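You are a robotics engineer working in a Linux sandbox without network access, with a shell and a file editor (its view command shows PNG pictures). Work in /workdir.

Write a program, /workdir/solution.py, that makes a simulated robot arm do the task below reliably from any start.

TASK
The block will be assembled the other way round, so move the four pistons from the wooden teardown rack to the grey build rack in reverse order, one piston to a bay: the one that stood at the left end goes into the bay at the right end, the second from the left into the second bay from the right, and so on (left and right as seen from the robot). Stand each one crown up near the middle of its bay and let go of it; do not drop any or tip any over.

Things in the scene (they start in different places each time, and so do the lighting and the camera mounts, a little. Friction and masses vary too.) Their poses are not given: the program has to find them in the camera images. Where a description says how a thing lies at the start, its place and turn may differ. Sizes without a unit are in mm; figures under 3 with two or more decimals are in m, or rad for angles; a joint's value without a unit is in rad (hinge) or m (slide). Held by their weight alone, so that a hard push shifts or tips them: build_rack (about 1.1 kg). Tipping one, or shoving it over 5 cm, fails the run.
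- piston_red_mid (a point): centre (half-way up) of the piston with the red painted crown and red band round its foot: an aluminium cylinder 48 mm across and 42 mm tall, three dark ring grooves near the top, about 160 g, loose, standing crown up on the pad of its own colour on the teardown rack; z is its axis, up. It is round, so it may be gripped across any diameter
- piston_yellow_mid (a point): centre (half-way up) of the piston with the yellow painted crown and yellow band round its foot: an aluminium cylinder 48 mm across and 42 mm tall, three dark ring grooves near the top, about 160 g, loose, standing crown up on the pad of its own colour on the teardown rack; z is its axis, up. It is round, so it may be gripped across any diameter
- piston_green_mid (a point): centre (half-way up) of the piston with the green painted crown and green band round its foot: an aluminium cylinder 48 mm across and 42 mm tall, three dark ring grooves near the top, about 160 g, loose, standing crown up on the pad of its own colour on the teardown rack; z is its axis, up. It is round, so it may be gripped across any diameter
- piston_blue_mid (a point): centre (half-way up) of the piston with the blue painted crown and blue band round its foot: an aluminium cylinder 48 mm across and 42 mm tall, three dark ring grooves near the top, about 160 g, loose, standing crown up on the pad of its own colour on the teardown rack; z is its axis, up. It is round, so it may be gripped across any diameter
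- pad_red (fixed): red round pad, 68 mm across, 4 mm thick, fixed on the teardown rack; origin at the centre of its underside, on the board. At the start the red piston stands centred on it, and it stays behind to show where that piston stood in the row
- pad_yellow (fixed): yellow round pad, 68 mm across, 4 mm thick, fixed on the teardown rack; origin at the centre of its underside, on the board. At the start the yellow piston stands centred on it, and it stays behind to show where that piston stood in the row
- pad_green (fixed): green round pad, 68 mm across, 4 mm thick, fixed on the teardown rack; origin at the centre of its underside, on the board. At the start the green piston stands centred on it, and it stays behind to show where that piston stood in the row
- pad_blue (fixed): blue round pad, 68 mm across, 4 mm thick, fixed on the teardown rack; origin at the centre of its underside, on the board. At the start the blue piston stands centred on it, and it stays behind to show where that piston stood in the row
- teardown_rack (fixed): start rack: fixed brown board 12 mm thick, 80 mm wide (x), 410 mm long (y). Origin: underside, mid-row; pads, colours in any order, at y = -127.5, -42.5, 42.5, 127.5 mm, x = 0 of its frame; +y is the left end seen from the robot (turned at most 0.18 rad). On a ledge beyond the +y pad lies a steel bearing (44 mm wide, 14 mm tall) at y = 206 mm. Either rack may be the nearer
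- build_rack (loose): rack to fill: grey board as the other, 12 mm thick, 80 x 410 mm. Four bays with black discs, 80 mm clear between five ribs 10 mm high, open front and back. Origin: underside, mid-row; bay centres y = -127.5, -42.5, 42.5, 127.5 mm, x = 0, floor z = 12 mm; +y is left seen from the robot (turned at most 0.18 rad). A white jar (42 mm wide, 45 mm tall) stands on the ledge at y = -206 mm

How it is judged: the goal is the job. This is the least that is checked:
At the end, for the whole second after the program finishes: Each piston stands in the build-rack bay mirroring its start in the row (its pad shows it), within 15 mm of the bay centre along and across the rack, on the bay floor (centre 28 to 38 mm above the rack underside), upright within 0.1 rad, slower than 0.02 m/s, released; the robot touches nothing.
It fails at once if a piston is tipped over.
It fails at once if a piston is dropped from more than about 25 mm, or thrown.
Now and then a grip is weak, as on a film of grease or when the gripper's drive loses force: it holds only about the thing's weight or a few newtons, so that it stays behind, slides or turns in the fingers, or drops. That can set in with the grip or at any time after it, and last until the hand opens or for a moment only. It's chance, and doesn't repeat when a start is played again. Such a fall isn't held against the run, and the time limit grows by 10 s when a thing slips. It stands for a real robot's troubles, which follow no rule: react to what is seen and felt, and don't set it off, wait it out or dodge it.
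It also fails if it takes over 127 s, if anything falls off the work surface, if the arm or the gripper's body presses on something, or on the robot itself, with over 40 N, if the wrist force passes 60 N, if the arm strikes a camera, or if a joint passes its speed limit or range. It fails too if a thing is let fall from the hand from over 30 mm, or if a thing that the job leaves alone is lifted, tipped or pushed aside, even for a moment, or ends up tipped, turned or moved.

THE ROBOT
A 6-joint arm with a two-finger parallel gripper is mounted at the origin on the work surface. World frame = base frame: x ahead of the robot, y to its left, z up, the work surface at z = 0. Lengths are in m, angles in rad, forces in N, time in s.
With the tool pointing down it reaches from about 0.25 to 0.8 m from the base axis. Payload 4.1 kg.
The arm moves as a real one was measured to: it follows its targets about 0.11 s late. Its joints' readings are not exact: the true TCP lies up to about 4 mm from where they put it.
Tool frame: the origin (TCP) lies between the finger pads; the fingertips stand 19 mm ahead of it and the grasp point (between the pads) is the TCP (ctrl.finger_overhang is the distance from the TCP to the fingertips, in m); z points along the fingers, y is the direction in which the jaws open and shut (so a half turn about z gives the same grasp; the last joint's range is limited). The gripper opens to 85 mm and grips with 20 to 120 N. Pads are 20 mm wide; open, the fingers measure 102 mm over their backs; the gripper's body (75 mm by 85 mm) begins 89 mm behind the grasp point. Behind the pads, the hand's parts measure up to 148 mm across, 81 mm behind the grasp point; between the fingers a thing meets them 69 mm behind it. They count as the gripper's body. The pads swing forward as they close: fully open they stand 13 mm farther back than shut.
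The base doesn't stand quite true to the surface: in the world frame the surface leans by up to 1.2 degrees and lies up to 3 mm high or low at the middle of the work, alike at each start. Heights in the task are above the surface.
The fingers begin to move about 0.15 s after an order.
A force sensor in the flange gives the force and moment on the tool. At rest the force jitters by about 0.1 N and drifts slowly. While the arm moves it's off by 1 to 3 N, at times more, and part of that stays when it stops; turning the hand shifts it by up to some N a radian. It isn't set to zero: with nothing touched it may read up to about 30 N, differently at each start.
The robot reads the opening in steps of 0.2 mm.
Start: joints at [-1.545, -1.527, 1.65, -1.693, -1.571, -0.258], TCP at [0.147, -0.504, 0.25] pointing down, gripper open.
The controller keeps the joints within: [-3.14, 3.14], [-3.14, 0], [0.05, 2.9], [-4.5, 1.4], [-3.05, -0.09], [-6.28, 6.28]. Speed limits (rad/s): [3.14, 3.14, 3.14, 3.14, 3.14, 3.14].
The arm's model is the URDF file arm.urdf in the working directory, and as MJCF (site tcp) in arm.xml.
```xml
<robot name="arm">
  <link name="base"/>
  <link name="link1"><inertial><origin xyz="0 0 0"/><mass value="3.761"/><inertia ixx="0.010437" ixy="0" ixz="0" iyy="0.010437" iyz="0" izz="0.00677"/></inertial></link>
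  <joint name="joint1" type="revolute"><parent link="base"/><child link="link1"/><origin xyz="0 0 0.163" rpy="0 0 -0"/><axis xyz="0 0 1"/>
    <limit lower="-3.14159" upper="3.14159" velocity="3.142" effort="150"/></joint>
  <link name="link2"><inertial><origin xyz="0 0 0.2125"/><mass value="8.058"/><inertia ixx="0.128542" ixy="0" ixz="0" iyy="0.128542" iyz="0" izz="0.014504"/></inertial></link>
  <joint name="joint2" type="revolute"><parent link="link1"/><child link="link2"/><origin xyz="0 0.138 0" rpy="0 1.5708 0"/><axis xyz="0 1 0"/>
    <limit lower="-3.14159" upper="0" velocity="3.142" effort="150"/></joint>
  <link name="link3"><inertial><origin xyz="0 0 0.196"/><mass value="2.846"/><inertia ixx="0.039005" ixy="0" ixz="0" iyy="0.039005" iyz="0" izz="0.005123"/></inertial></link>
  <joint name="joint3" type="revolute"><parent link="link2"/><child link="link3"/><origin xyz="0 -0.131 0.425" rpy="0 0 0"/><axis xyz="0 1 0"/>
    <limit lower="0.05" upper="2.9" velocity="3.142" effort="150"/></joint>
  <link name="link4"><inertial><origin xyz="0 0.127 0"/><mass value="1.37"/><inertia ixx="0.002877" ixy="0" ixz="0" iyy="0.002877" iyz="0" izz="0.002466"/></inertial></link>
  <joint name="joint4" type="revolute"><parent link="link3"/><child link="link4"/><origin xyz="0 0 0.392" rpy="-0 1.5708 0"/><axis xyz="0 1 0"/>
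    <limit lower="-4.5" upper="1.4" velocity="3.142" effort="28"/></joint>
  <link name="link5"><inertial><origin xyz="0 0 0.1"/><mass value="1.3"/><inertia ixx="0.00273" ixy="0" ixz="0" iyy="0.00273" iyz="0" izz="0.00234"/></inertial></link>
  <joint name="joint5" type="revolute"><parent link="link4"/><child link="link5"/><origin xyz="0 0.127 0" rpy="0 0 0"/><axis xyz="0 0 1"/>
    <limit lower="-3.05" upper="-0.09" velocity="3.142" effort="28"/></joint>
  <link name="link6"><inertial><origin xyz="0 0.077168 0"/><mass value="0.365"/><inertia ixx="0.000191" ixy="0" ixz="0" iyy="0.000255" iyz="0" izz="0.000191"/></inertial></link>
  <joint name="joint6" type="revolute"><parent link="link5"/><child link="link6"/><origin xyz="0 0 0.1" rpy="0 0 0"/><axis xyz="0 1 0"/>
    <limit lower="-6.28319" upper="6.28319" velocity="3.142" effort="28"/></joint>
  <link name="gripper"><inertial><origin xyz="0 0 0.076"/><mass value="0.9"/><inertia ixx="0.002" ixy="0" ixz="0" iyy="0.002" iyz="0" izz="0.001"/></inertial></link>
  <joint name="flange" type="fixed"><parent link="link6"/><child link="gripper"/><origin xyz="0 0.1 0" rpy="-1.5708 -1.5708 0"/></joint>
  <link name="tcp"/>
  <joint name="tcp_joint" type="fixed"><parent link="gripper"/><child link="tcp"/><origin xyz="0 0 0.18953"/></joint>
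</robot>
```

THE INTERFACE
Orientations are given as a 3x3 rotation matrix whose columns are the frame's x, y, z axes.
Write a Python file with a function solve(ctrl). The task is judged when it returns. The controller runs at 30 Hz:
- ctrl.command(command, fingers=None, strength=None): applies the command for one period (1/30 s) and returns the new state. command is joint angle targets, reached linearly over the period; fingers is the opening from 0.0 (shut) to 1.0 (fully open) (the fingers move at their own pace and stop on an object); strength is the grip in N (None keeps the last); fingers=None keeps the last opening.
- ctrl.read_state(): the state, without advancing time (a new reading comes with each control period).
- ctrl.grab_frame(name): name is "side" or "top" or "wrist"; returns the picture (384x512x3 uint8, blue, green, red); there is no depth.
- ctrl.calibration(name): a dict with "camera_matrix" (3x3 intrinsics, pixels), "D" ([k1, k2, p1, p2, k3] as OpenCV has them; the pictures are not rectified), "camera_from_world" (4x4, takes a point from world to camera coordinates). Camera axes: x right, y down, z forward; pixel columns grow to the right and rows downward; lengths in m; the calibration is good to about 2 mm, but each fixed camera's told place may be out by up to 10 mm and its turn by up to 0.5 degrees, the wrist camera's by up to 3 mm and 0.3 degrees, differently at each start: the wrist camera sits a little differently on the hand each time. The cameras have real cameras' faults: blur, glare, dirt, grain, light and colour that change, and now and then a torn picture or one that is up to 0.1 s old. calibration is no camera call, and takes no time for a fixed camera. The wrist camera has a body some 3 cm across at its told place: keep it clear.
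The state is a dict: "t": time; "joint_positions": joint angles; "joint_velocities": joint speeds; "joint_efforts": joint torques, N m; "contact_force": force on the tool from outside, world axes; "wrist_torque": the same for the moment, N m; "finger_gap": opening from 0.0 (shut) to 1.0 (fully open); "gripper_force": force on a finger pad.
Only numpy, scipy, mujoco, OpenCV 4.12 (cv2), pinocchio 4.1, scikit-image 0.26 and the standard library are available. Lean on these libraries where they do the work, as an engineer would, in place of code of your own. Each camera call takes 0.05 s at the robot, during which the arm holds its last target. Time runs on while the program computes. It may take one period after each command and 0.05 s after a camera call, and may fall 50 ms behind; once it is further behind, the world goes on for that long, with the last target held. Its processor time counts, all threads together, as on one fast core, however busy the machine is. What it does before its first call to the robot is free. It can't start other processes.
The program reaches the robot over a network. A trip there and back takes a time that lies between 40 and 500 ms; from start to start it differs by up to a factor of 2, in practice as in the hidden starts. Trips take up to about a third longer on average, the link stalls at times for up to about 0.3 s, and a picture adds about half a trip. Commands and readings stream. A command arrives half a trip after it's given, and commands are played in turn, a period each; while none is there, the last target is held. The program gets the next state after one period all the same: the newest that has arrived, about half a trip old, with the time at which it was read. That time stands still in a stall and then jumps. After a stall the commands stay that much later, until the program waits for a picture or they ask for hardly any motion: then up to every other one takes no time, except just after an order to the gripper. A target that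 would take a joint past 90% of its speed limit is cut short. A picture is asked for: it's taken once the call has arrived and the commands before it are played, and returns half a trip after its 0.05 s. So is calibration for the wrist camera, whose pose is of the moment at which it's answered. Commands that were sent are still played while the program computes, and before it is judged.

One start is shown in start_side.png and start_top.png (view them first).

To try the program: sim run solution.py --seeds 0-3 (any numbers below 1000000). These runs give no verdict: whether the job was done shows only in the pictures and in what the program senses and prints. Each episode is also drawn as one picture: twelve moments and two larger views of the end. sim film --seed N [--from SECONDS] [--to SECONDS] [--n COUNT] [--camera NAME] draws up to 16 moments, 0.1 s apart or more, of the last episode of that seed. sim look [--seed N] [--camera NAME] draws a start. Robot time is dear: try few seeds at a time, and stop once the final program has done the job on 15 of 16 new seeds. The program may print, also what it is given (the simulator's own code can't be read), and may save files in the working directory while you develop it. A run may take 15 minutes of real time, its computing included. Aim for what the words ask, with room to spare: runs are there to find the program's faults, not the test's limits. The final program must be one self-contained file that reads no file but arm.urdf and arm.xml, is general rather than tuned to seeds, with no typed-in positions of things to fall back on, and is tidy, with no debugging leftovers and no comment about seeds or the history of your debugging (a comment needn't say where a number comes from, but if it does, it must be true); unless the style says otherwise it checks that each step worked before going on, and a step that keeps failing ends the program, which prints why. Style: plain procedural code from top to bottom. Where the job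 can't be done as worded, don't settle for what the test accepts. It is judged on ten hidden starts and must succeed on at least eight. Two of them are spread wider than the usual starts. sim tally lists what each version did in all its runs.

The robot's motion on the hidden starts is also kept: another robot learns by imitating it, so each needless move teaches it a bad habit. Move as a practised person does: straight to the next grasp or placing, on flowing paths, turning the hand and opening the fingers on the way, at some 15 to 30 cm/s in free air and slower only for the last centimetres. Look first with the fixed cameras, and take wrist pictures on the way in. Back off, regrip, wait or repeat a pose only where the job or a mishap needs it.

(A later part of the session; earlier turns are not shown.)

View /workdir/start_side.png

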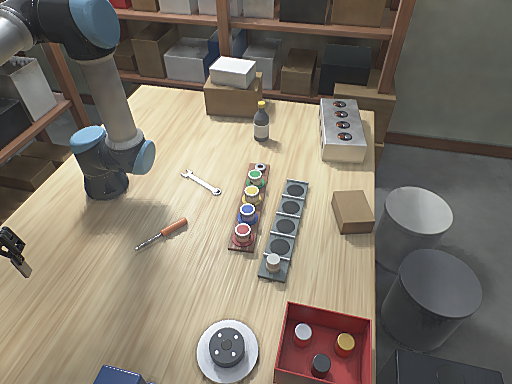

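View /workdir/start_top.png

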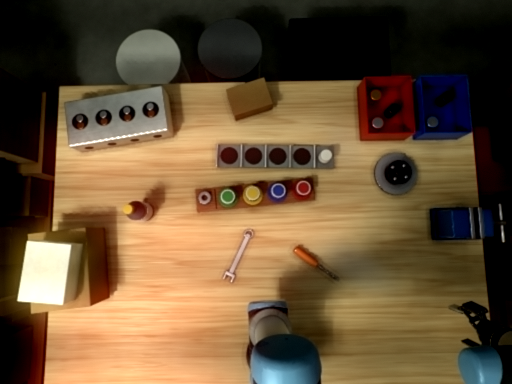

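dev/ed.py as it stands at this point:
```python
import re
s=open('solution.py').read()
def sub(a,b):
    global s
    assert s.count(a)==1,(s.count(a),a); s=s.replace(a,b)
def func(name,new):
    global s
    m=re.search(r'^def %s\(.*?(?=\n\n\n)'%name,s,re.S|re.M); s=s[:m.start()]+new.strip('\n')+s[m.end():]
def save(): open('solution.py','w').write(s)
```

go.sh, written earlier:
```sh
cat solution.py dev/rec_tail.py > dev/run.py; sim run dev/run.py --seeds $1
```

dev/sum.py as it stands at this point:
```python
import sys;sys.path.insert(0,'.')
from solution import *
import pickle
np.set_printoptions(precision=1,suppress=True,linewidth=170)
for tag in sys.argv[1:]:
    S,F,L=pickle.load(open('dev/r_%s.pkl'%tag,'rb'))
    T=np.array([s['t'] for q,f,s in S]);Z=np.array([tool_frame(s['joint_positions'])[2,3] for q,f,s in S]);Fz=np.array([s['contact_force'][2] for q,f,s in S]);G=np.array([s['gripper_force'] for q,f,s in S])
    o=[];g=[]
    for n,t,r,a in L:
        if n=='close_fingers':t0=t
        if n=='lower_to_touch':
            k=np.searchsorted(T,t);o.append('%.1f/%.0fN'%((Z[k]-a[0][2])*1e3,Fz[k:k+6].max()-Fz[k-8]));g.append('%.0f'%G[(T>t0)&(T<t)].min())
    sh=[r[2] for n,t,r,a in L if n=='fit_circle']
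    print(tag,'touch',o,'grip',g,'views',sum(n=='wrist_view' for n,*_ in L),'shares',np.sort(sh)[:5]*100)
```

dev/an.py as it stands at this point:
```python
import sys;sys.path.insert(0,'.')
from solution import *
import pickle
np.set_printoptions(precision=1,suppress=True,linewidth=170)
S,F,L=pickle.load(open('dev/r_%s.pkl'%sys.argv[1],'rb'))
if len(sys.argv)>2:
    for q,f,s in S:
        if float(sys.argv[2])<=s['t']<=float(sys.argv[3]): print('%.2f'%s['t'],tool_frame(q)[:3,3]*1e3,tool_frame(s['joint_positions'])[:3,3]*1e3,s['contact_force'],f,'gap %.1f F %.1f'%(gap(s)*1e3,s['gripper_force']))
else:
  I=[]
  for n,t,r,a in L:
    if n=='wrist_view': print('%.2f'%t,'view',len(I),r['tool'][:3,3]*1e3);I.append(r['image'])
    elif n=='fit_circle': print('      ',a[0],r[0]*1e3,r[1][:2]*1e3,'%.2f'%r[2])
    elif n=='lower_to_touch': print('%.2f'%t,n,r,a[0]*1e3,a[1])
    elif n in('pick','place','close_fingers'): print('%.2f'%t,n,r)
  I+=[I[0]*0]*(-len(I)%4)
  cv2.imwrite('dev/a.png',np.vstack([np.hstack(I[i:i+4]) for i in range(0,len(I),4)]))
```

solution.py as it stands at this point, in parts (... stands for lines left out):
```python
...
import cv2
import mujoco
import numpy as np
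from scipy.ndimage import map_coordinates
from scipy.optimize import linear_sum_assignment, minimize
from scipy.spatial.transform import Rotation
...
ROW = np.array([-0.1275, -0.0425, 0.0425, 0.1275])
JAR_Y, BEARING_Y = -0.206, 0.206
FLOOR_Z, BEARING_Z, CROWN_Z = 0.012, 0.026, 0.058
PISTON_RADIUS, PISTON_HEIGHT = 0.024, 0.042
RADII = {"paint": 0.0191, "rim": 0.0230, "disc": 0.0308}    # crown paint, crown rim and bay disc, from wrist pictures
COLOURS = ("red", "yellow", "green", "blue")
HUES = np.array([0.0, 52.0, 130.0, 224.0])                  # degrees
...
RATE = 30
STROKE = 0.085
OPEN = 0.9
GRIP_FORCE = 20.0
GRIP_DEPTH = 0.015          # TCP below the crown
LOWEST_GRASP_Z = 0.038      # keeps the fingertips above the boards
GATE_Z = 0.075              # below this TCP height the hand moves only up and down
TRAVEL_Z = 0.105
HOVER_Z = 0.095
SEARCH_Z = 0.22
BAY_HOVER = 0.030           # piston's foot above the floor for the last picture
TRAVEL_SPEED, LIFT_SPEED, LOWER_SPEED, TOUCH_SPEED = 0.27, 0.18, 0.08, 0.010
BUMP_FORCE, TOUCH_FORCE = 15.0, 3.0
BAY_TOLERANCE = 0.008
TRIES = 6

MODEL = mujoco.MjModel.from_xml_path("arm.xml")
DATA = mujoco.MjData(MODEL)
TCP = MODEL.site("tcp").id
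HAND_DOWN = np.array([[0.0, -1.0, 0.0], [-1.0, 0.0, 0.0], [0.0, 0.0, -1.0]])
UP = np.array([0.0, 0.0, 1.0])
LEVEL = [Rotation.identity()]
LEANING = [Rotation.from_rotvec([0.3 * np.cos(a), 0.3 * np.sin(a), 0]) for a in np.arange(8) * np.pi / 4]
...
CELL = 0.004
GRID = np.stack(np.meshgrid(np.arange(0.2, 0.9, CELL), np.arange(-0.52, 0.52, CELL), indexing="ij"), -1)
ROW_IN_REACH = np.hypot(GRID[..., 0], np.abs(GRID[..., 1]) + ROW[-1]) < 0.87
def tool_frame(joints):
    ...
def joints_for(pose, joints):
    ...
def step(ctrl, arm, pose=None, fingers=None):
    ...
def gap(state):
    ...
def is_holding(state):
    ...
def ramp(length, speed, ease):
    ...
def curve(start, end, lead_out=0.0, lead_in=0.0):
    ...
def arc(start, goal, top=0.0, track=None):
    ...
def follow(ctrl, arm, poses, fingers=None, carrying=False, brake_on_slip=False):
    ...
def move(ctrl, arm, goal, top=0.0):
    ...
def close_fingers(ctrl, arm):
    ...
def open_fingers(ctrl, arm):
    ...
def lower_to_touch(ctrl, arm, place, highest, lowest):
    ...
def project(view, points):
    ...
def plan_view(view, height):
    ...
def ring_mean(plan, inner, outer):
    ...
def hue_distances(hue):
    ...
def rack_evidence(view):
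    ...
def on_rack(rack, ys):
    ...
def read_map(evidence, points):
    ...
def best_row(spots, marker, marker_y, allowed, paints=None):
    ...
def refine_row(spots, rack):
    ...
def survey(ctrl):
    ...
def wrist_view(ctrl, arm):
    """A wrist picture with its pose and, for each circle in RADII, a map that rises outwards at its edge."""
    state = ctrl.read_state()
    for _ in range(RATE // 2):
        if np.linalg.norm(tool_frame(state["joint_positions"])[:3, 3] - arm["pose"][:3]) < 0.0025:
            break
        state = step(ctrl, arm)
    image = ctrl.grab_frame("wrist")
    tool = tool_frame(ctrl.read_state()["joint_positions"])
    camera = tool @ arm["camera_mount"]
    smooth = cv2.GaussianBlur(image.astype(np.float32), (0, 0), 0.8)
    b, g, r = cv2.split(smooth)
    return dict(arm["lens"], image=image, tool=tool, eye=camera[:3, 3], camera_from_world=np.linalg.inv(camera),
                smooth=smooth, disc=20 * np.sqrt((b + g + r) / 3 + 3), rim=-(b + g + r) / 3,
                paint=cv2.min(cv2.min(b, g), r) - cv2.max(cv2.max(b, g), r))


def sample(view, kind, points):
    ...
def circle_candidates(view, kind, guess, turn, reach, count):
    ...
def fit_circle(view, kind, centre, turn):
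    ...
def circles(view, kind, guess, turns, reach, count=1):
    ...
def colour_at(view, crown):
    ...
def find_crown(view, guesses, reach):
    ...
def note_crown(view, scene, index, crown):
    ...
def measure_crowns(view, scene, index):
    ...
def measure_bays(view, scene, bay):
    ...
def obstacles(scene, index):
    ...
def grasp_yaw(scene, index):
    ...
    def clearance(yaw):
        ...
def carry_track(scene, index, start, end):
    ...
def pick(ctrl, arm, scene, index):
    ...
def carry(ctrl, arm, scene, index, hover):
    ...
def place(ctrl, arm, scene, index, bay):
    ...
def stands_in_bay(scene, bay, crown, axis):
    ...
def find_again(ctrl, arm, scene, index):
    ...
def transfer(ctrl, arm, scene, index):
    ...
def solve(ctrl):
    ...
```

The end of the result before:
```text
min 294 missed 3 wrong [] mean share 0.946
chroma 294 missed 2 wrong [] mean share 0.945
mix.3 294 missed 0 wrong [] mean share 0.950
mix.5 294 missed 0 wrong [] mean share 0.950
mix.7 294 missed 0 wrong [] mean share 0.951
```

```bash
cd /workdir; sed -i 's/paint=cv2.min(cv2.min(b, g), r) - cv2.max/paint=cv2.min(cv2.min(b, g), r) - 0.5 * cv2.max/' solution.py; sed -i 's/(Z\[k\]-a\[0\]\[2\])/(Z[k]-a[1])/' dev/sum.py; sed -i "s/a\[0\]\*1e3,a\[1\])/a[0]*1e3,a[1:])/" dev/an.py; sh dev/go.sh 6-9 | tee dev/out.txt; python3 dev/sum.py $(grep tag dev/out.txt | awk '{print $2}')
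```

```text
seed 6: ran (30.48 s, 0.44 s of it while the program computed)
  peaks (forces smoothed over 0.04 s; joint_speed as a share of its limit): {'wrist_N': 24.88, 'joint_speed': 0.27}
  printed:
    red piston stands in bay 4 from the right, 0.2 mm off its centre
    yellow piston stands in bay 3 from the right, 0.9 mm off its centre
    blue piston stands in bay 2 from the right, 0.2 mm off its centre
    green piston stands in bay 1 from the right, 0.0 mm off its centre
    all four pistons are in the build rack
    tag 18671
seed 7: ran (29.22 s, 0.4 s of it while the program computed)
  peaks (forces smoothed over 0.04 s; joint_speed as a share of its limit): {'wrist_N': 18.16, 'joint_speed': 0.27}
  printed:
    yellow piston stands in bay 4 from the right, 0.8 mm off its centre
    blue piston stands in bay 3 from the right, 0.4 mm off its centre
    red piston stands in bay 2 from the right, 0.3 mm off its centre
    green piston stands in bay 1 from the right, 0.2 mm off its centre
    all four pistons are in the build rack
    tag 36549
seed 8: ran (29.93 s, 0.45 s of it while the program computed)
  peaks (forces smoothed over 0.04 s; joint_speed as a share of its limit): {'wrist_N': 24.97, 'joint_speed': 0.26}
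  printed:
    red piston stands in bay 4 from the right, 0.2 mm off its centre
    yellow piston stands in bay 3 from the right, 0.7 mm off its centre
    green piston stands in bay 2 from the right, 0.2 mm off its centre
    blue piston stands in bay 1 from the right, 0.1 mm off its centre
    all four pistons are in the build rack
    tag 7702
seed 9: ran (29.34 s, 0.44 s of it while the program computed)
  peaks (forces smoothed over 0.04 s; joint_speed as a share of its limit): {'wrist_N': 41.88, 'joint_speed': 0.22}
  printed:
    red piston stands in bay 4 from the right, 0.1 mm off its centre
    green piston stands in bay 3 from the right, 0.3 mm off its centre
    blue piston stands in bay 2 from the right, 0.4 mm off its centre
    yellow piston stands in bay 1 from the right, 0.3 mm off its centre
    all four pistons are in the build rack
    tag 55114
seed 6 drawn, picture: /workdir/pics/film_17_6.png
seed 7 drawn, picture: /workdir/pics/film_17_7.png
seed 8 drawn, picture: /workdir/pics/film_17_8.png
seed 9 drawn, picture: /workdir/pics/film_17_9.png
4 run
18671 touch ['-2.6/11N', '-3.5/19N', '-2.0/14N', '-2.1/14N'] grip ['21', '21', '21', '21'] views 11 shares [57.3 69.8 76.  87.5 91.7]
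36549 touch ['-1.5/21N', '-2.0/23N', '-1.6/18N', '-1.4/16N'] grip ['21', '21', '21', '21'] views 11 shares [60.4 66.7 81.2 85.4 89.6]
7702 touch ['-3.0/14N', '-3.7/15N', '-1.1/15N', '-3.0/22N'] grip ['21', '21', '21', '21'] views 11 shares [59.4 66.7 80.2 82.3 85.4]
55114 touch ['0.3/27N', '-3.0/45N', '-3.0/29N', '-3.6/25N'] grip ['8', '21', '21', '21'] views 11 shares [61.5 79.2 86.5 87.5 89.6]
```

```bash
cd /workdir; python3 dev/an.py 55114 | head -22; python3 dev/an.py 55114 5.3 8.8 | awk 'NR%2'; python3 dev/an.py 55114 14 15.3
```

```text
3.94 view 0 [ 603.9 -128.7   95. ]
       paint [ 592.  -136.8   60.6] [-0.2 -0. ] 1.00
       paint [582.5 -54.6  58.1] [-0.5 -0. ] 0.79
5.07 close_fingers True
5.07 pick done
6.99 view 1 [407.9  11.9  69.1]
       disc [422.3 -71.5  11.6] [0. 0.] 1.00
       paint [406.5  11.8  82.6] [-0.3  0.1] 1.00
7.76 lower_to_touch done [410.6  12.6] [np.float64(0.044078994813786104), np.float64(0.032078994813786094)]
8.18 view 2 [410.6  12.6  44.5]
       disc [422.1 -71.5  11.8] [-0. -0.] 0.98
       paint [409.2  12.6  53.2] [-0.1 -0.1] 1.00
8.18 place done
10.21 close_fingers True
10.21 pick done
11.83 view 3 [421.9 -71.4  68.8]
       disc [ 434.6 -155.9   11.8] [0. 0.] 0.99
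       paint [420.3 -69.8  80.2] [-0.1  0.2] 1.00
13.00 lower_to_touch done [423.7 -73. ] [np.float64(0.0463548899774128), np.float64(0.0343548899774128)]
13.63 view 4 [423.7 -73.   43.5]
       disc [ 434.5 -155.8   11.8] [ 0. -0.] 0.98
       paint [422.2 -71.6  54.8] [-0.3  0. ] 1.00
5.30 [ 592.  -136.8   66.4] [ 591.8 -136.7   46.8] [-4.1 -3.4 -9. ] None gap 46.4 F 21.8
5.37 [ 591.9 -136.8   78.2] [ 591.6 -136.7   51.1] [-3.5 -3.2 -9. ] None gap 46.4 F 21.8
5.43 [ 590.6 -135.7   90. ] [ 591.7 -136.7   59.3] [-3.8 -3.2 -8.9] None gap 46.4 F 21.8
5.50 [ 586.  -132.    99.5] [ 591.8 -136.7   70.1] [-5.9 -2.9 -7.7] None gap 46.4 F 21.8
5.57 [ 577.  -124.7  104.1] [ 591.2 -136.2   81.6] [-3.7 -3.5 -6.7] None gap 46.4 F 21.8
5.63 [ 564.7 -114.7  105. ] [ 588.5 -134.1   92.3] [-2.8 -4.5 -6.4] None gap 46.4 F 21.8
5.70 [ 551.1 -103.8  105. ] [ 582.3 -129.    99.8] [-3.  -5.9 -7. ] None gap 46.4 F 21.8
5.77 [537.5 -92.8 105. ] [ 572.5 -121.   103.4] [-3.3 -4.1 -5.9] None gap 46.4 F 21.8
5.83 [523.9 -81.7 105. ] [ 560.1 -111.   104.6] [-4.  -3.7 -7.6] None gap 46.4 F 21.8
5.91 [510.2 -70.7 105. ] [545.2 -98.9 104.9] [-4.1 -2.6 -7.4] None gap 46.4 F 21.8
5.97 [496.6 -59.7 105. ] [533.3 -89.3 105. ] [-4.2 -2.  -7.4] None gap 46.4 F 21.8
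6.04 [483.  -48.7 105. ] [518.  -76.9 105.1] [-3.  -3.7 -7.7] None gap 46.4 F 21.8
6.10 [469.3 -37.7 105. ] [506.1 -67.3 105.1] [-3.2 -3.5 -8. ] None gap 46.4 F 21.8
6.17 [455.7 -26.7 105. ] [492.5 -56.2 105.1] [-3.1 -3.6 -7.8] None gap 46.4 F 21.8
6.23 [442.1 -15.7 105. ] [478.9 -45.2 105.1] [-3.7 -3.5 -6.8] None gap 46.4 F 21.8
6.31 [428.9  -5.  104.6] [463.5 -32.8 105.1] [-3.6 -3.6 -7. ] None gap 46.4 F 21.8
6.37 [418.    3.8 102.2] [451.6 -23.2 105.1] [-3.5 -3.3 -7.8] None gap 46.4 F 21.8
6.44 [411.2   9.3  96.2] [436.7 -11.  104.8] [-4.9 -3.3 -8.1] None gap 46.4 F 21.8
6.50 [408.5  11.5  87. ] [426.3  -2.6 103.6] [-2.9 -0.9 -5.8] None gap 46.4 F 21.8
6.57 [408.   11.9  77.8] [417.2   4.8  99.7] [-5.3 -0.8 -6.5] None gap 46.4 F 21.8
6.62 [408.   11.9  71.8] [412.3   8.7  93.7] [-5.5 -1.4 -6.6] None gap 46.4 F 21.8
6.69 [408.   11.9  69.4] [409.5  10.9  85.1] [-4.5 -2.8 -8.4] None gap 46.4 F 21.8
6.78 [408.   11.9  69. ] [408.2  11.7  75.8] [-4.8 -3.3 -8.2] None gap 46.4 F 21.8
6.84 [408.   11.9  69. ] [407.8  11.9  71.4] [-4.5 -3.  -7.9] None gap 46.4 F 21.8
7.07 [408.2  11.9  67.5] [407.9  11.9  69. ] [-4.5 -3.4 -6.4] None gap 47.2 F 8.0
7.12 [409.   12.2  64. ] [408.   11.9  68.8] [-4.5 -3.8 -7.1] None gap 45.9 F 28.6
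7.19 [410.1  12.5  58.8] [408.2  11.9  67.9] [-3.9 -4.  -7. ] None gap 45.9 F 28.6
7.26 [410.6  12.6  53.8] [408.8  12.1  65.5] [-4.9 -3.1 -7.1] None gap 45.9 F 28.6
7.33 [410.6  12.6  50.2] [409.7  12.3  60.7] [-3.9 -4.2 -6.2] None gap 45.9 F 28.6
7.39 [410.6  12.6  47.7] [410.2  12.5  56.6] [-4.8 -3.5 -6.6] None gap 45.9 F 28.6
7.46 [410.6  12.6  46. ] [410.4  12.6  52.5] [-4.3 -2.7 -7.2] None gap 45.9 F 28.6
7.53 [410.6  12.6  44.8] [410.4  12.7  49.3] [-4.6 -3.4 -7.5] None gap 45.9 F 28.6
7.59 [410.6  12.6  44. ] [410.5  12.7  47.1] [-4.7 -3.3 -7.1] None gap 45.9 F 28.6
7.66 [410.6  12.6  43.3] [410.5  12.7  45.6] [-4.7 -3.5 -7. ] None gap 45.9 F 28.6
7.73 [410.6  12.6  42.6] [410.5  12.6  44.4] [-7.  -2.8  3.8] None gap 45.9 F 29.6
7.80 [410.6  12.6  44.5] [411.1  12.5  44.3] [-9.1 -1.9 14.6] 0.9 gap 45.9 F 30.5
7.86 [410.6  12.6  44.5] [411.5  12.4  44.2] [-8.7 -2.2 14.2] 0.9 gap 45.9 F 30.5
7.93 [410.6  12.6  44.5] [411.1  12.5  44.5] [-3.4 -3.2 -4. ] 0.9 gap 45.9 F 29.0
8.00 [410.6  12.6  44.5] [410.7  12.6  44.4] [-4.5 -3.1 -6.1] 0.9 gap 51.7 F 0.0
8.22 [410.6  12.6  44.6] [410.6  12.6  44.5] [-4.5 -3.4 -6.2] 0.9 gap 76.5 F 0.0
8.28 [410.6  12.6  46.8] [410.6  12.6  44.4] [-4.2 -3.5 -6.1] 0.9 gap 76.5 F 0.0
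8.35 [410.6  12.6  53.5] [410.6  12.6  44.6] [-4.8 -3.6 -6.5] 0.9 gap 76.5 F 0.0
8.41 [410.6  12.6  63.7] [410.5  12.7  45.7] [-4.7 -3.1 -7.7] 0.9 gap 76.5 F 0.0
8.47 [410.6  12.6  74.7] [410.4  12.7  49.8] [-4.7 -3.3 -7.1] 0.9 gap 76.5 F 0.0
8.54 [411.2  12.4  85.7] [410.4  12.7  57.4] [-5.6 -4.1 -6. ] 0.9 gap 76.5 F 0.0
8.61 [414.4  11.1  96. ] [410.6  12.6  67.4] [-5.3 -2.9 -6.9] 0.9 gap 76.5 F 0.0
8.68 [422.6   7.8 102.6] [411.2  12.4  79.4] [-4.8 -2.5 -6.5] 0.9 gap 76.5 F 0.0
8.74 [435.8   2.6 104.9] [413.   11.7  88.6] [-6.  -2.1 -5.6] 0.9 gap 76.5 F 0.0
14.03 [425.1 -72.   90.9] [423.6 -73.   62.8] [-3.9 -2.5 -6.4] 0.9 gap 76.5 F 0.0
14.06 [427.  -70.7  95.8] [423.7 -73.   66.8] [-4.3 -3.6 -6. ] 0.9 gap 76.5 F 0.0
14.10 [429.9 -68.6  99.8] [423.8 -72.9  73.5] [-5.2 -2.3 -5.6] 0.9 gap 76.5 F 0.0
14.12 [434.  -65.7 102.6] [424.1 -72.8  77.6] [-4.9 -3.  -6. ] 0.9 gap 76.5 F 0.0
14.16 [439.2 -62.  104.2] [424.6 -72.5  83.1] [-4.6 -3.6 -6.7] 0.9 gap 76.5 F 0.0
14.20 [445.3 -57.7 104.9] [426.2 -71.5  89.6] [-5.5 -4.1 -5.9] 0.9 gap 76.5 F 0.0
14.22 [452. -53. 105.] [427.7 -70.5  93.1] [-6.4 -4.2 -5.3] 0.9 gap 76.5 F 0.0
14.26 [459. -48. 105.] [430.5 -68.6  97.1] [-6.3 -3.8 -6.1] 0.9 gap 76.5 F 0.0
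14.30 [466.1 -43.  105. ] [435.4 -65.2 100.8] [-6.1 -3.9 -5.8] 0.9 gap 76.5 F 0.0
14.32 [473.1 -38.  105. ] [439.1 -62.7 102.3] [-5.3 -3.6 -5. ] 0.9 gap 76.5 F 0.0
14.37 [480.2 -33.  105. ] [446.  -57.8 103.9] [-4.5 -3.8 -5.5] 0.9 gap 76.5 F 0.0
14.40 [487.3 -28.  105. ] [452.2 -53.4 104.6] [-3.7 -4.7 -5.6] 0.9 gap 76.5 F 0.0
14.43 [494.3 -23.  105. ] [458.8 -48.8 104.9] [-3.8 -3.8 -5.1] 0.9 gap 76.5 F 0.0
14.46 [501.4 -18.  105. ] [463.8 -45.2 105.1] [-4.4 -3.6 -6.3] 0.9 gap 76.5 F 0.0
14.49 [508.4 -13.  105. ] [470.7 -40.3 105.2] [-5.2 -3.6 -6.6] 0.9 gap 76.5 F 0.0
14.53 [515.5  -8.  105. ] [479.4 -34.1 105.2] [-3.1 -2.4 -6.2] 0.9 gap 76.5 F 0.0
14.56 [522.6  -3.  105. ] [484.6 -30.3 105.2] [-2.9 -2.8 -6.4] 0.9 gap 76.5 F 0.0
14.58 [529.6   2.  105. ] [489.9 -26.6 105.2] [-4.2 -4.1 -5.6] 0.9 gap 76.5 F 0.0
14.62 [536.7   7.  105. ] [498.7 -20.3 105.2] [-4.5 -3.5 -6.4] 0.9 gap 76.5 F 0.0
14.66 [543.7  11.9 105. ] [505.8 -15.3 105.2] [-5.1 -3.5 -5.6] 0.9 gap 76.5 F 0.0
14.69 [550.4  16.7 104.9] [512.8 -10.3 105.2] [-3.9 -4.2 -5.2] 0.9 gap 76.5 F 0.0
14.72 [556.5  21.  104.7] [519.9  -5.3 105.2] [-5.6 -2.8 -6.7] 0.9 gap 76.5 F 0.0
14.76 [561.7  24.7 104.1] [526.9  -0.3 105.2] [-4.8 -3.6 -6.6] 0.9 gap 76.5 F 0.0
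14.78 [565.8  27.6 103. ] [532.2   3.4 105.2] [-4.2 -2.9 -6.4] 0.9 gap 76.5 F 0.0
14.83 [568.7  29.7 101.6] [542.5  10.7 105.1] [-4.3 -4.2 -4.3] 0.9 gap 76.5 F 0.0
14.87 [570.6  31.  100. ] [548.9  15.3 104.9] [-3.  -2.9 -4.4] 0.9 gap 76.5 F 0.0
14.90 [571.6  31.7  98.4] [554.7  19.4 104.5] [-3.2 -2.9 -4.2] 0.9 gap 76.5 F 0.0
14.93 [571.9  32.   97. ] [558.6  22.2 104. ] [-3.3 -3.  -5.4] 0.9 gap 76.5 F 0.0
14.96 [572.   32.   95.9] [562.9  25.3 103.1] [-3.  -2.2 -5.9] 0.9 gap 76.5 F 0.0
14.98 [572.   32.   95.3] [565.4  27.2 102.1] [-2.9 -2.  -5.7] 0.9 gap 76.5 F 0.0
15.02 [572.   32.   95.1] [568.   29.  100.8] [-2.6 -1.9 -5.4] 0.9 gap 76.5 F 0.0
15.06 [572.  32.  95.] [569.9  30.6  98.9] [-4.  -1.2 -6.3] 0.9 gap 76.5 F 0.0
15.09 [572.  32.  95.] [570.8  31.2  97.6] [-4.1 -1.9 -6.8] None gap 76.5 F 0.0
15.12 [572.  32.  95.] [571.3  31.6  96.7] [-4.  -2.8 -6. ] None gap 76.5 F 0.0
```

```bash
cd /workdir; python3 dev/an.py 55114 12.4 13.4
```

```text
12.40 [423.7 -73.   46.3] [423.6 -73.   52.7] [-4.4 -2.9 -7.1] None gap 46.3 F 21.5
12.43 [423.7 -73.   45.9] [423.6 -73.   51.8] [-4.8 -3.5 -6.7] None gap 46.3 F 21.5
12.45 [423.7 -73.   45.6] [423.6 -73.   51. ] [-4.7 -2.8 -7.3] None gap 46.3 F 21.5
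12.49 [423.7 -73.   45.3] [423.6 -73.   49.8] [-4.6 -3.3 -7. ] None gap 46.3 F 21.5
12.53 [423.7 -73.   44.9] [423.6 -73.   48.7] [-4.4 -3.9 -7.6] None gap 46.3 F 21.5
12.57 [423.7 -73.   44.6] [423.6 -73.   48. ] [-4.  -3.4 -7.1] None gap 46.3 F 21.5
12.59 [423.7 -73.   44.3] [423.6 -73.   47.5] [-3.8 -3.3 -7.4] None gap 46.3 F 21.5
12.62 [423.7 -73.   43.9] [423.6 -73.   47.1] [-4.  -2.7 -7.7] None gap 46.3 F 21.5
12.67 [423.7 -73.   43.6] [423.6 -73.   46.4] [-4.2 -3.2 -7.2] None gap 46.3 F 21.5
12.70 [423.7 -73.   43.3] [423.6 -73.   46. ] [-4.  -3.4 -6.9] None gap 46.3 F 21.5
12.73 [423.7 -73.   42.9] [423.6 -73.   45.7] [-4.3 -3.9 -7.3] None gap 46.3 F 21.5
12.76 [423.7 -73.   42.6] [423.6 -73.   45.4] [-4.4 -3.7 -7.4] None gap 46.3 F 21.5
12.79 [423.7 -73.   42.3] [423.6 -73.   45.1] [-4.9 -3.5 -7.7] None gap 46.3 F 21.5
12.83 [423.7 -73.   41.9] [423.6 -73.   44.6] [-4.9 -3.9 -7.6] None gap 46.3 F 21.5
12.87 [423.7 -73.   41.6] [423.6 -73.   44.3] [-4.4 -3.7 -7.3] None gap 46.3 F 21.5
12.88 [423.7 -73.   41.3] [423.6 -73.   44.1] [-4.2 -3.7 -7.1] None gap 46.3 F 21.5
12.93 [423.7 -73.   40.9] [423.6 -73.   43.7] [-4.2 -4.  -6.9] None gap 46.3 F 21.5
12.96 [423.7 -73.   40.6] [423.7 -73.   43.5] [-6.5 -2.9  4.1] None gap 46.3 F 22.4
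13.00 [423.7 -73.   43.5] [424.  -73.2  43.4] [-7.9 -2.4  9.6] 0.9 gap 46.3 F 22.9
13.02 [423.7 -73.   43.5] [424.1 -73.2  43.4] [-8.1 -2.4 12.3] 0.9 gap 46.3 F 23.1
13.07 [423.7 -73.   43.5] [424.4 -73.4  43.3] [-10.2  -0.8  20.8] 0.9 gap 46.3 F 23.8
13.10 [423.7 -73.   43.5] [424.6 -73.5  43.2] [-11.3  -0.2  26.8] 0.9 gap 46.3 F 24.3
13.13 [423.7 -73.   43.5] [424.8 -73.5  43.1] [-12.7   0.1  33.1] 0.9 gap 46.3 F 24.8
13.16 [423.7 -73.   43.5] [425.  -73.6  43.1] [-13.7   0.6  37.7] 0.9 gap 46.3 F 25.2
13.20 [423.7 -73.   43.5] [425.1 -73.7  43.2] [-10.8  -1.1  27.2] 0.9 gap 46.3 F 24.4
13.22 [423.7 -73.   43.5] [425.  -73.6  43.4] [-2.  -5.7  3.5] 0.9 gap 46.3 F 22.4
13.26 [423.7 -73.   43.5] [424.6 -73.4  43.5] [-3.1 -4.7 -2.1] 0.9 gap 46.3 F 22.0
13.29 [423.7 -73.   43.5] [424.3 -73.3  43.6] [-3.8 -4.  -3.9] 0.9 gap 46.3 F 21.8
13.32 [423.7 -73.   43.5] [423.9 -73.1  43.5] [-4.6 -3.6 -5.7] 0.9 gap 49.9 F 0.0
13.36 [423.7 -73.   43.5] [423.8 -73.1  43.5] [-4.9 -3.4 -6. ] 0.9 gap 54.6 F 0.0
```

```bash
cd /workdir; python3 - <<'E'
import sys;sys.path.insert(0,'dev')
from ed import *
func('lower_to_touch','''
def lower_to_touch(ctrl, arm, place, highest, lowest, grip):
    """Lower the piston onto `place`, ever slower down to TCP height `highest`, until it is felt to land.

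    The target never leads the measured height by much, which bounds the force when the link stalls.
    A weak grip passes on too little force to feel, so reaching `lowest` counts as landed too.
    Returns "done", "lost", or "slipping" if the pad force strays from `grip` high above the floor.
    """
    start, state = arm["pose"], ctrl.read_state()
    across = ramp(np.linalg.norm(place - start[:2]), LOWER_SPEED, 0.3)
    height, forces = start[2], [state["contact_force"][2]] * 8
    for k in range(10 * RATE):
        measured = tool_frame(state["joint_positions"])[2, 3]
        to_go = max(0.0, measured - highest)
        if not is_holding(state):
            return "lost"
        if forces[-1] - np.median(forces[-12:]) > TOUCH_FORCE * (1 if to_go < 0.003 else 3) or measured < lowest:
            step(ctrl, arm, np.r_[arm["pose"][:2], max(height, measured), start[3]], OPEN)
            return "done"
        if grip is not None and to_go > 0.002 and abs(state["gripper_force"] - grip) > 0.25 * grip:
            return "slipping"
        speed = min(TOUCH_SPEED + 3.5 * max(0.0, height - highest), LOWER_SPEED, 0.015 * (k + 1))
        height = min(height, max(height - speed / RATE, measured - TOUCH_LEAD - 0.5 * to_go))
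        share = across[min(k, len(across) - 1)]
        state = step(ctrl, arm, np.r_[start[:2] + share * (place - start[:2]), height, start[3]])
        forces.append(state["contact_force"][2])
    raise RuntimeError("the hand does not come down to the bay")
''')
func('place','''
def set_down(ctrl, arm, scene, bay, depth):
    """Look at the bay and at the piston, gripped `depth` below its crown, and lower it; look again if it slips."""
    for watch_grip in (True, True, False):
        grip = ctrl.read_state()["gripper_force"] if watch_grip else None
        for _ in range(3):
            view = wrist_view(ctrl, arm)
            tcp = view["tool"][:3, 3]
            bay_known = measure_bays(view, scene, bay) or scene["bay_measured"][bay]
            held = find_crown(view, [tcp + (depth - slide) * UP for slide in (0.0, 0.012, 0.024)], 0.012)
            if bay_known and held is not None:
                break
        crown, axis = held if held is not None else (tcp + depth * UP, UP)
        foot = crown - PISTON_HEIGHT * axis - PISTON_RADIUS * np.linalg.norm(axis[:2]) * UP
        landing = tcp + scene["bays"][bay] - foot
        margin = 0.005 if bay_known and held is not None else 0.012
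        highest = max(landing[2] + margin, FLOOR_Z + PISTON_HEIGHT - depth)
        outcome = lower_to_touch(ctrl, arm, landing[:2], highest, landing[2] - margin, grip)
        if outcome != "slipping":
            break
    return outcome


def place(ctrl, arm, scene, index, bay):
    """Carry the gripped piston to its bay, set it down, let go and check how it stands."""
    bays = scene["bays"]
    depth = scene["crowns"][index, 2] - arm["pose"][2]
    hover = np.r_[bays[bay] + (BAY_HOVER + PISTON_HEIGHT - depth) * UP, scene["build"][2]]
    outcome = carry(ctrl, arm, scene, index, hover)
    if outcome == "done":
        outcome = set_down(ctrl, arm, scene, bay, depth)
    if outcome != "done":
        return outcome
    open_fingers(ctrl, arm)
    for _ in range(4):
        view = wrist_view(ctrl, arm)
        measure_bays(view, scene, bay)
        seen = find_crown(view, [bays[bay] + PISTON_HEIGHT * UP], 0.03)
        if seen is not None and stands_in_bay(scene, bay, *seen):
            scene["crowns"][index] = seen[0]
            return "done"
    return "misplaced"
''')
sub("BUMP_FORCE, TOUCH_FORCE","TOUCH_LEAD = 0.0022         # how far the target may lead the hand near the floor\nBUMP_FORCE, TOUCH_FORCE")
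save()
E
# Test of my own recovery: stand the first piston on a board edge / a rib, so that it leans, then run the normal search and transfer.
cat > dev/lean_tail.py <<'E'

_place0=place;_n=[0]
def place(ctrl,arm,scene,index,bay):
    _n[0]+=1
    if _n[0] not in (1,3): return _place0(ctrl,arm,scene,index,bay)
    depth=scene['crowns'][index,2]-arm['pose'][2];b=scene['build'];c,s=np.cos(b[2]),np.sin(b[2])
    side=np.sign(scene['teardown'][0]-b[0])
    if _n[0]==1: p=scene['bays'][2]+side*0.052*np.array([c,s,0])
    else: p=scene['bays'][1]+0.026*np.array([s,-c,0])+[0,0,.01]
    carry(ctrl,arm,scene,index,np.r_[p+(0.02+PISTON_HEIGHT-depth)*UP,b[2]+(1.2 if _n[0]==1 else 0)])
    z=p[2]+PISTON_HEIGHT-depth
    lower_to_touch(ctrl,arm,p[:2],z+.008,z-.008,None);open_fingers(ctrl,arm)
    for _ in range(15):step(ctrl,arm)
    move(ctrl,arm,np.r_[arm['pose'][:2]+[0.01,0.05],TRAVEL_Z,b[2]])
    return 'lost'
E
cat solution.py dev/lean_tail.py dev/rec_tail.py > dev/lean.py; sim run dev/lean.py --seeds 3; python3 dev/an.py 40650 | awk '!/^    / || $NF>0.5'
```

View /workdir/dev/a.png

```text
seed 3: ran (6.75 s, 0.32 s of it while the program computed)
  peaks (forces smoothed over 0.04 s; joint_speed as a share of its limit): {'wrist_N': 4.4, 'joint_speed': 0.21}
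  printed:
    Traceback (most recent call last):
      File "/workdir/dev/lean.py", line 655, in solve
        try:_solve(_ty.SimpleNamespace(command=command,grab_frame=grab,read_state=ctrl.read_state,calibration=ctrl.calibration))
            ~~~~~~^^^^^^^^^^^^^^^^^^^^^^^^^^^^^^^^^^^^^^^^^^^^^^^^^^^^^^^^^^^^^^^^^^^^^^^^^^^^^^^^^^^^^^^^^^^^^^^^^^^^^^^^^^^^^^
      File "/workdir/dev/lean.py", line 611, in solve
        transfer(ctrl, arm, scene, index)
        ~~~~~~~~^^^^^^^^^^^^^^^^^^^^^^^^^
      File "/workdir/dev/lean.py", line 592, in transfer
        outcome = place(ctrl, arm, scene, index, bay)
      File "/workdir/dev/lean.py", line 639, in g
        r=f(*a,**k)
      File "/workdir/dev/lean.py", line 619, in place
        _n[0]+=1
    TypeError: can only concatenate str (not "int") to str
    
    tag 40650
seed 3 drawn, picture: /workdir/pics/film_18_3.png
1 run
4.26 view 0 [675.9 -50.7  95. ]
       paint [672.5 -47.3  60.9] [-0.2 -0. ] 1.00
       paint [671.8  35.2  58.8] [-0.1 -0. ] 0.58
5.37 close_fingers True
5.37 pick done
```

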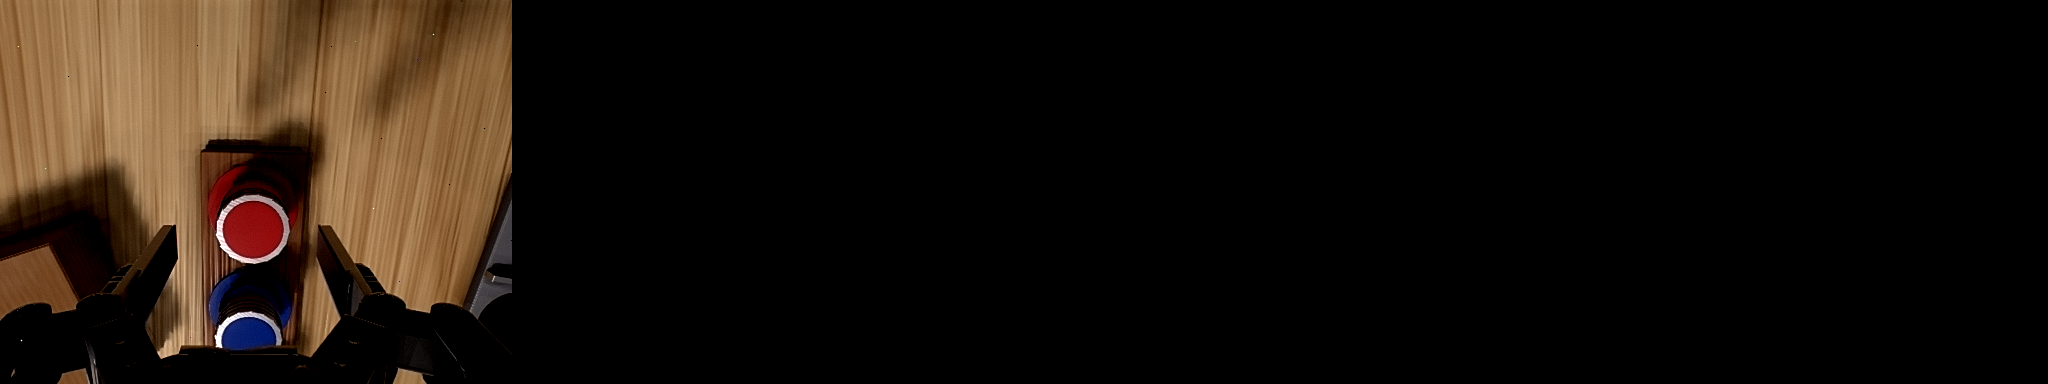

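```bash
cd /workdir; sed -i 's/_n\b/_cnt/g' dev/lean_tail.py; cat solution.py dev/lean_tail.py dev/rec_tail.py > dev/lean.py; sim run dev/lean.py --seeds 3; python3 dev/an.py 40650 | awk '!/^    / || $NF>0.5'
```

View /workdir/dev/a.png

```text
seed 3: ran (45.33 s, 1.17 s of it while the program computed)
  peaks (forces smoothed over 0.04 s; joint_speed as a share of its limit): {'wrist_N': 20.72, 'joint_speed': 0.46}
  printed:
    red piston: lost, looking for it again
    red piston stands in bay 4 from the right, 3.5 mm off its centre
    blue piston: lost, looking for it again
    blue piston stands in bay 3 from the right, 3.5 mm off its centre
    yellow piston stands in bay 2 from the right, 0.2 mm off its centre
    green piston stands in bay 1 from the right, 0.1 mm off its centre
    all four pistons are in the build rack
    tag 40650
seed 3 drawn, picture: /workdir/pics/film_19_3.png
1 run
4.33 view 0 [675.9 -50.7  95. ]
       paint [672.8 -47.1  60.2] [-0.1 -0.1] 1.00
       paint [672.   34.5  59.5] [-0.1  0. ] 0.58
5.42 close_fingers True
5.42 pick done
8.66 lower_to_touch done [492.4  41. ] [np.float64(0.04700000000000001), np.float64(0.031000000000000007)]
11.08 place lost
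11.36 view 1 [502.4  91.  105. ]
       paint [512.7  40.2  43.1] [ 0.1 -0.1] 0.61
       paint [512.6  39.7  46.8] [231.4 -42.8] 1.00
12.33 view 2 [512.6  39.7  95.1]
       paint [513.   38.6  47.3] [261.4 -33.6] 1.00
       paint [513.   38.5  47.6] [258.8 -31.6] 1.00
       paint [513.   38.5  47.6] [260.  -30.2] 1.00
       paint [513.   38.6  47.5] [256.9 -29.3] 1.00
       paint [513.   38.5  47.6] [261.4 -32.7] 1.00
       paint [513.   38.6  47.4] [255.  -28.2] 1.00
       paint [513.   39.5  45.1] [226.5  54.9] 0.95
13.57 close_fingers True
13.57 pick done
15.07 view 3 [450.6 131.6  74.6]
       disc [443.7  47.7   9.8] [-0.  0.] 0.99
       paint [454.5 140.1  67.1] [ 0.2 -0.1] 0.56
       paint [454.5 141.5  64.7] [ 0.1 -0. ] 0.54
       paint [454.4 131.   82.7] [266.  -29.6] 0.90
       paint [454.4 131.   82.7] [265.4 -29.5] 0.90
       paint [454.4 131.   82.7] [265.7 -29.3] 0.90
       paint [454.4 131.   82.7] [265.5 -28.6] 0.90
       paint [454.4 131.1  82.5] [261.2 -28.6] 0.90
       paint [454.4 131.   82.7] [264.4 -28. ] 0.90
16.43 lower_to_touch done [461.1 131.4] [np.float64(0.05355610889219981), np.float64(0.04355610889219982), 19.958604276180267]
16.82 view 4 [461.1 131.4  49.6]
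       disc [443.6  47.3  10.9] [-0. -0.] 0.98
       paint [457.  131.7  54.3] [-0.2 -0.2] 1.00
16.82 place done
18.62 view 5 [668.7  37.8  95. ]
       paint [671.4  35.8  59.5] [-0.  -0.1] 1.00
       paint [668.  118.7  59.3] [-0.2  0.2] 0.61
19.73 close_fingers True
19.73 pick done
22.16 lower_to_touch done [430.5 -62.9] [np.float64(0.0558842234196991), np.float64(0.0398842234196991)]
23.76 place lost
23.96 view 6 [440.5 -13.  105. ]
       paint [431.8 -49.3  51.4] [0.  0.2] 0.53
       paint [431.4 -51.2  58.6] [ -61.6 -502.1] 1.00
24.91 view 7 [431.4 -51.1  95.1]
       rim [431.8 -48.9  56.4] [0.1 0.2] 0.51
       paint [431.5 -50.7  58.2] [ 15.  201.7] 0.71
       paint [430.3 -53.2  71.5] [150.1  60.3] 0.57
       paint [431.4 -51.3  59.4] [ 22.6 234.2] 1.00
       paint [431.4 -51.3  59.4] [ 22.2 234.3] 1.00
       paint [431.4 -51.4  59.6] [ 22.  236.8] 1.00
       paint [431.5 -50.9  58.2] [ 15.1 224.1] 0.80
       paint [431.4 -50.9  58.6] [ 19.4 220.1] 0.78
26.10 close_fingers True
26.10 pick done
27.60 view 8 [443.4  47.3  67.8]
       disc [433.1 -37.1  10.7] [-0.  0.] 0.99
       paint [443.6  52.   82.5] [ 20.1 237.2] 0.97
       paint [443.6  52.   82.4] [ 21.  237.1] 0.97
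       paint [443.6  52.   82.4] [ 20.6 236.8] 0.97
28.94 lower_to_touch done [444.2  52.6] [np.float64(0.04772635195426481), np.float64(0.03772635195426482), 21.906938552856445]
29.38 view 9 [444.2  52.6  43.9]
       disc [432.7 -37.1  11. ] [-0.  0.] 1.00
       paint [443.3  50.7  54.2] [-0.1 -0.3] 1.00
29.38 place done
31.20 view 10 [664.6 122.7  95. ]
       paint [668.4 120.1  59.2] [ 0.  -0.1] 0.99
       paint [665.9 205.3  58.7] [-0.2 -0.1] 0.62
32.31 close_fingers True
32.31 pick done
34.48 view 11 [432.6 -37.1  67.9]
       disc [ 422.2 -121.6   12.7] [-0.1 -0. ] 0.99
       paint [432.  -37.5  83.2] [0.1 0. ] 0.75
       paint [432.  -37.5  83.2] [0.1 0. ] 0.75
       paint [432.  -37.5  83.1] [0.1 0. ] 0.75
       rim [432.6 -35.9  79.4] [-0.1 -0.1] 0.76
       rim [432.6 -35.8  79.3] [-0.1 -0.1] 0.74
       paint [432.  -37.7  83.5] [7.  6.5] 0.77
       paint [432.  -37.6  83.4] [5.  4.4] 0.75
       paint [432.  -37.6  83.4] [4.1 4. ] 0.73
       paint [432.  -37.6  83.3] [5.7 1.9] 0.74
       paint [432.  -37.5  83.2] [5.2 0.5] 0.76
       paint [432.  -37.5  83.2] [5.  0.5] 0.76
       paint [432.  -37.6  83.3] [3.9 3.1] 0.75
       paint [432.  -37.6  83.4] [4.1 4.2] 0.75
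       paint [432.  -37.6  83.4] [5.8 4.3] 0.77
       paint [432.  -37.6  83.4] [6.  4.1] 0.74
       paint [432.  -37.6  83.4] [5.8 3.8] 0.76
       paint [431.7 -33.4  79.2] [-64.1 152.6] 0.51
       paint [432.  -37.6  83.4] [3.7 5.9] 0.77
       paint [432.  -37.6  83.4] [4.1 5. ] 0.75
       paint [432.  -37.6  83.4] [4.9 4.7] 0.76
       paint [432.  -37.6  83.4] [3.8 4.1] 0.74
       paint [432.  -37.5  83.2] [3.5 1.7] 0.75
       paint [431.4 -32.7  71.5] [ 148.5 -136.9] 0.51
       paint [432.  -37.7  83.5] [6.9 6.3] 0.76
       paint [432.  -37.5  83.2] [5.  0.9] 0.75
35.80 lower_to_touch done [433.2 -36.6] [np.float64(0.04269223197963968), np.float64(0.032692231979639684), 21.483318507671356]
36.23 view 12 [433.2 -36.7  40.5]
       disc [ 421.9 -121.5   12.5] [-0. -0.] 1.00
       paint [432.6 -37.2  55.8] [0. 0.] 0.94
36.23 place done
38.88 close_fingers True
38.88 pick done
41.56 view 13 [ 421.8 -121.5   69.5]
       paint [ 421.7 -119.5   84.3] [-0.1 -0.1] 0.97
42.75 lower_to_touch done [ 422.  -123.5] [np.float64(0.0447137895635957), np.float64(0.03471378956359571), 21.424232125282288]
43.19 view 14 [ 422.  -123.5   41.8]
       paint [ 421.8 -121.5   56.5] [-0.2 -0.2] 1.00
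43.19 place done
```

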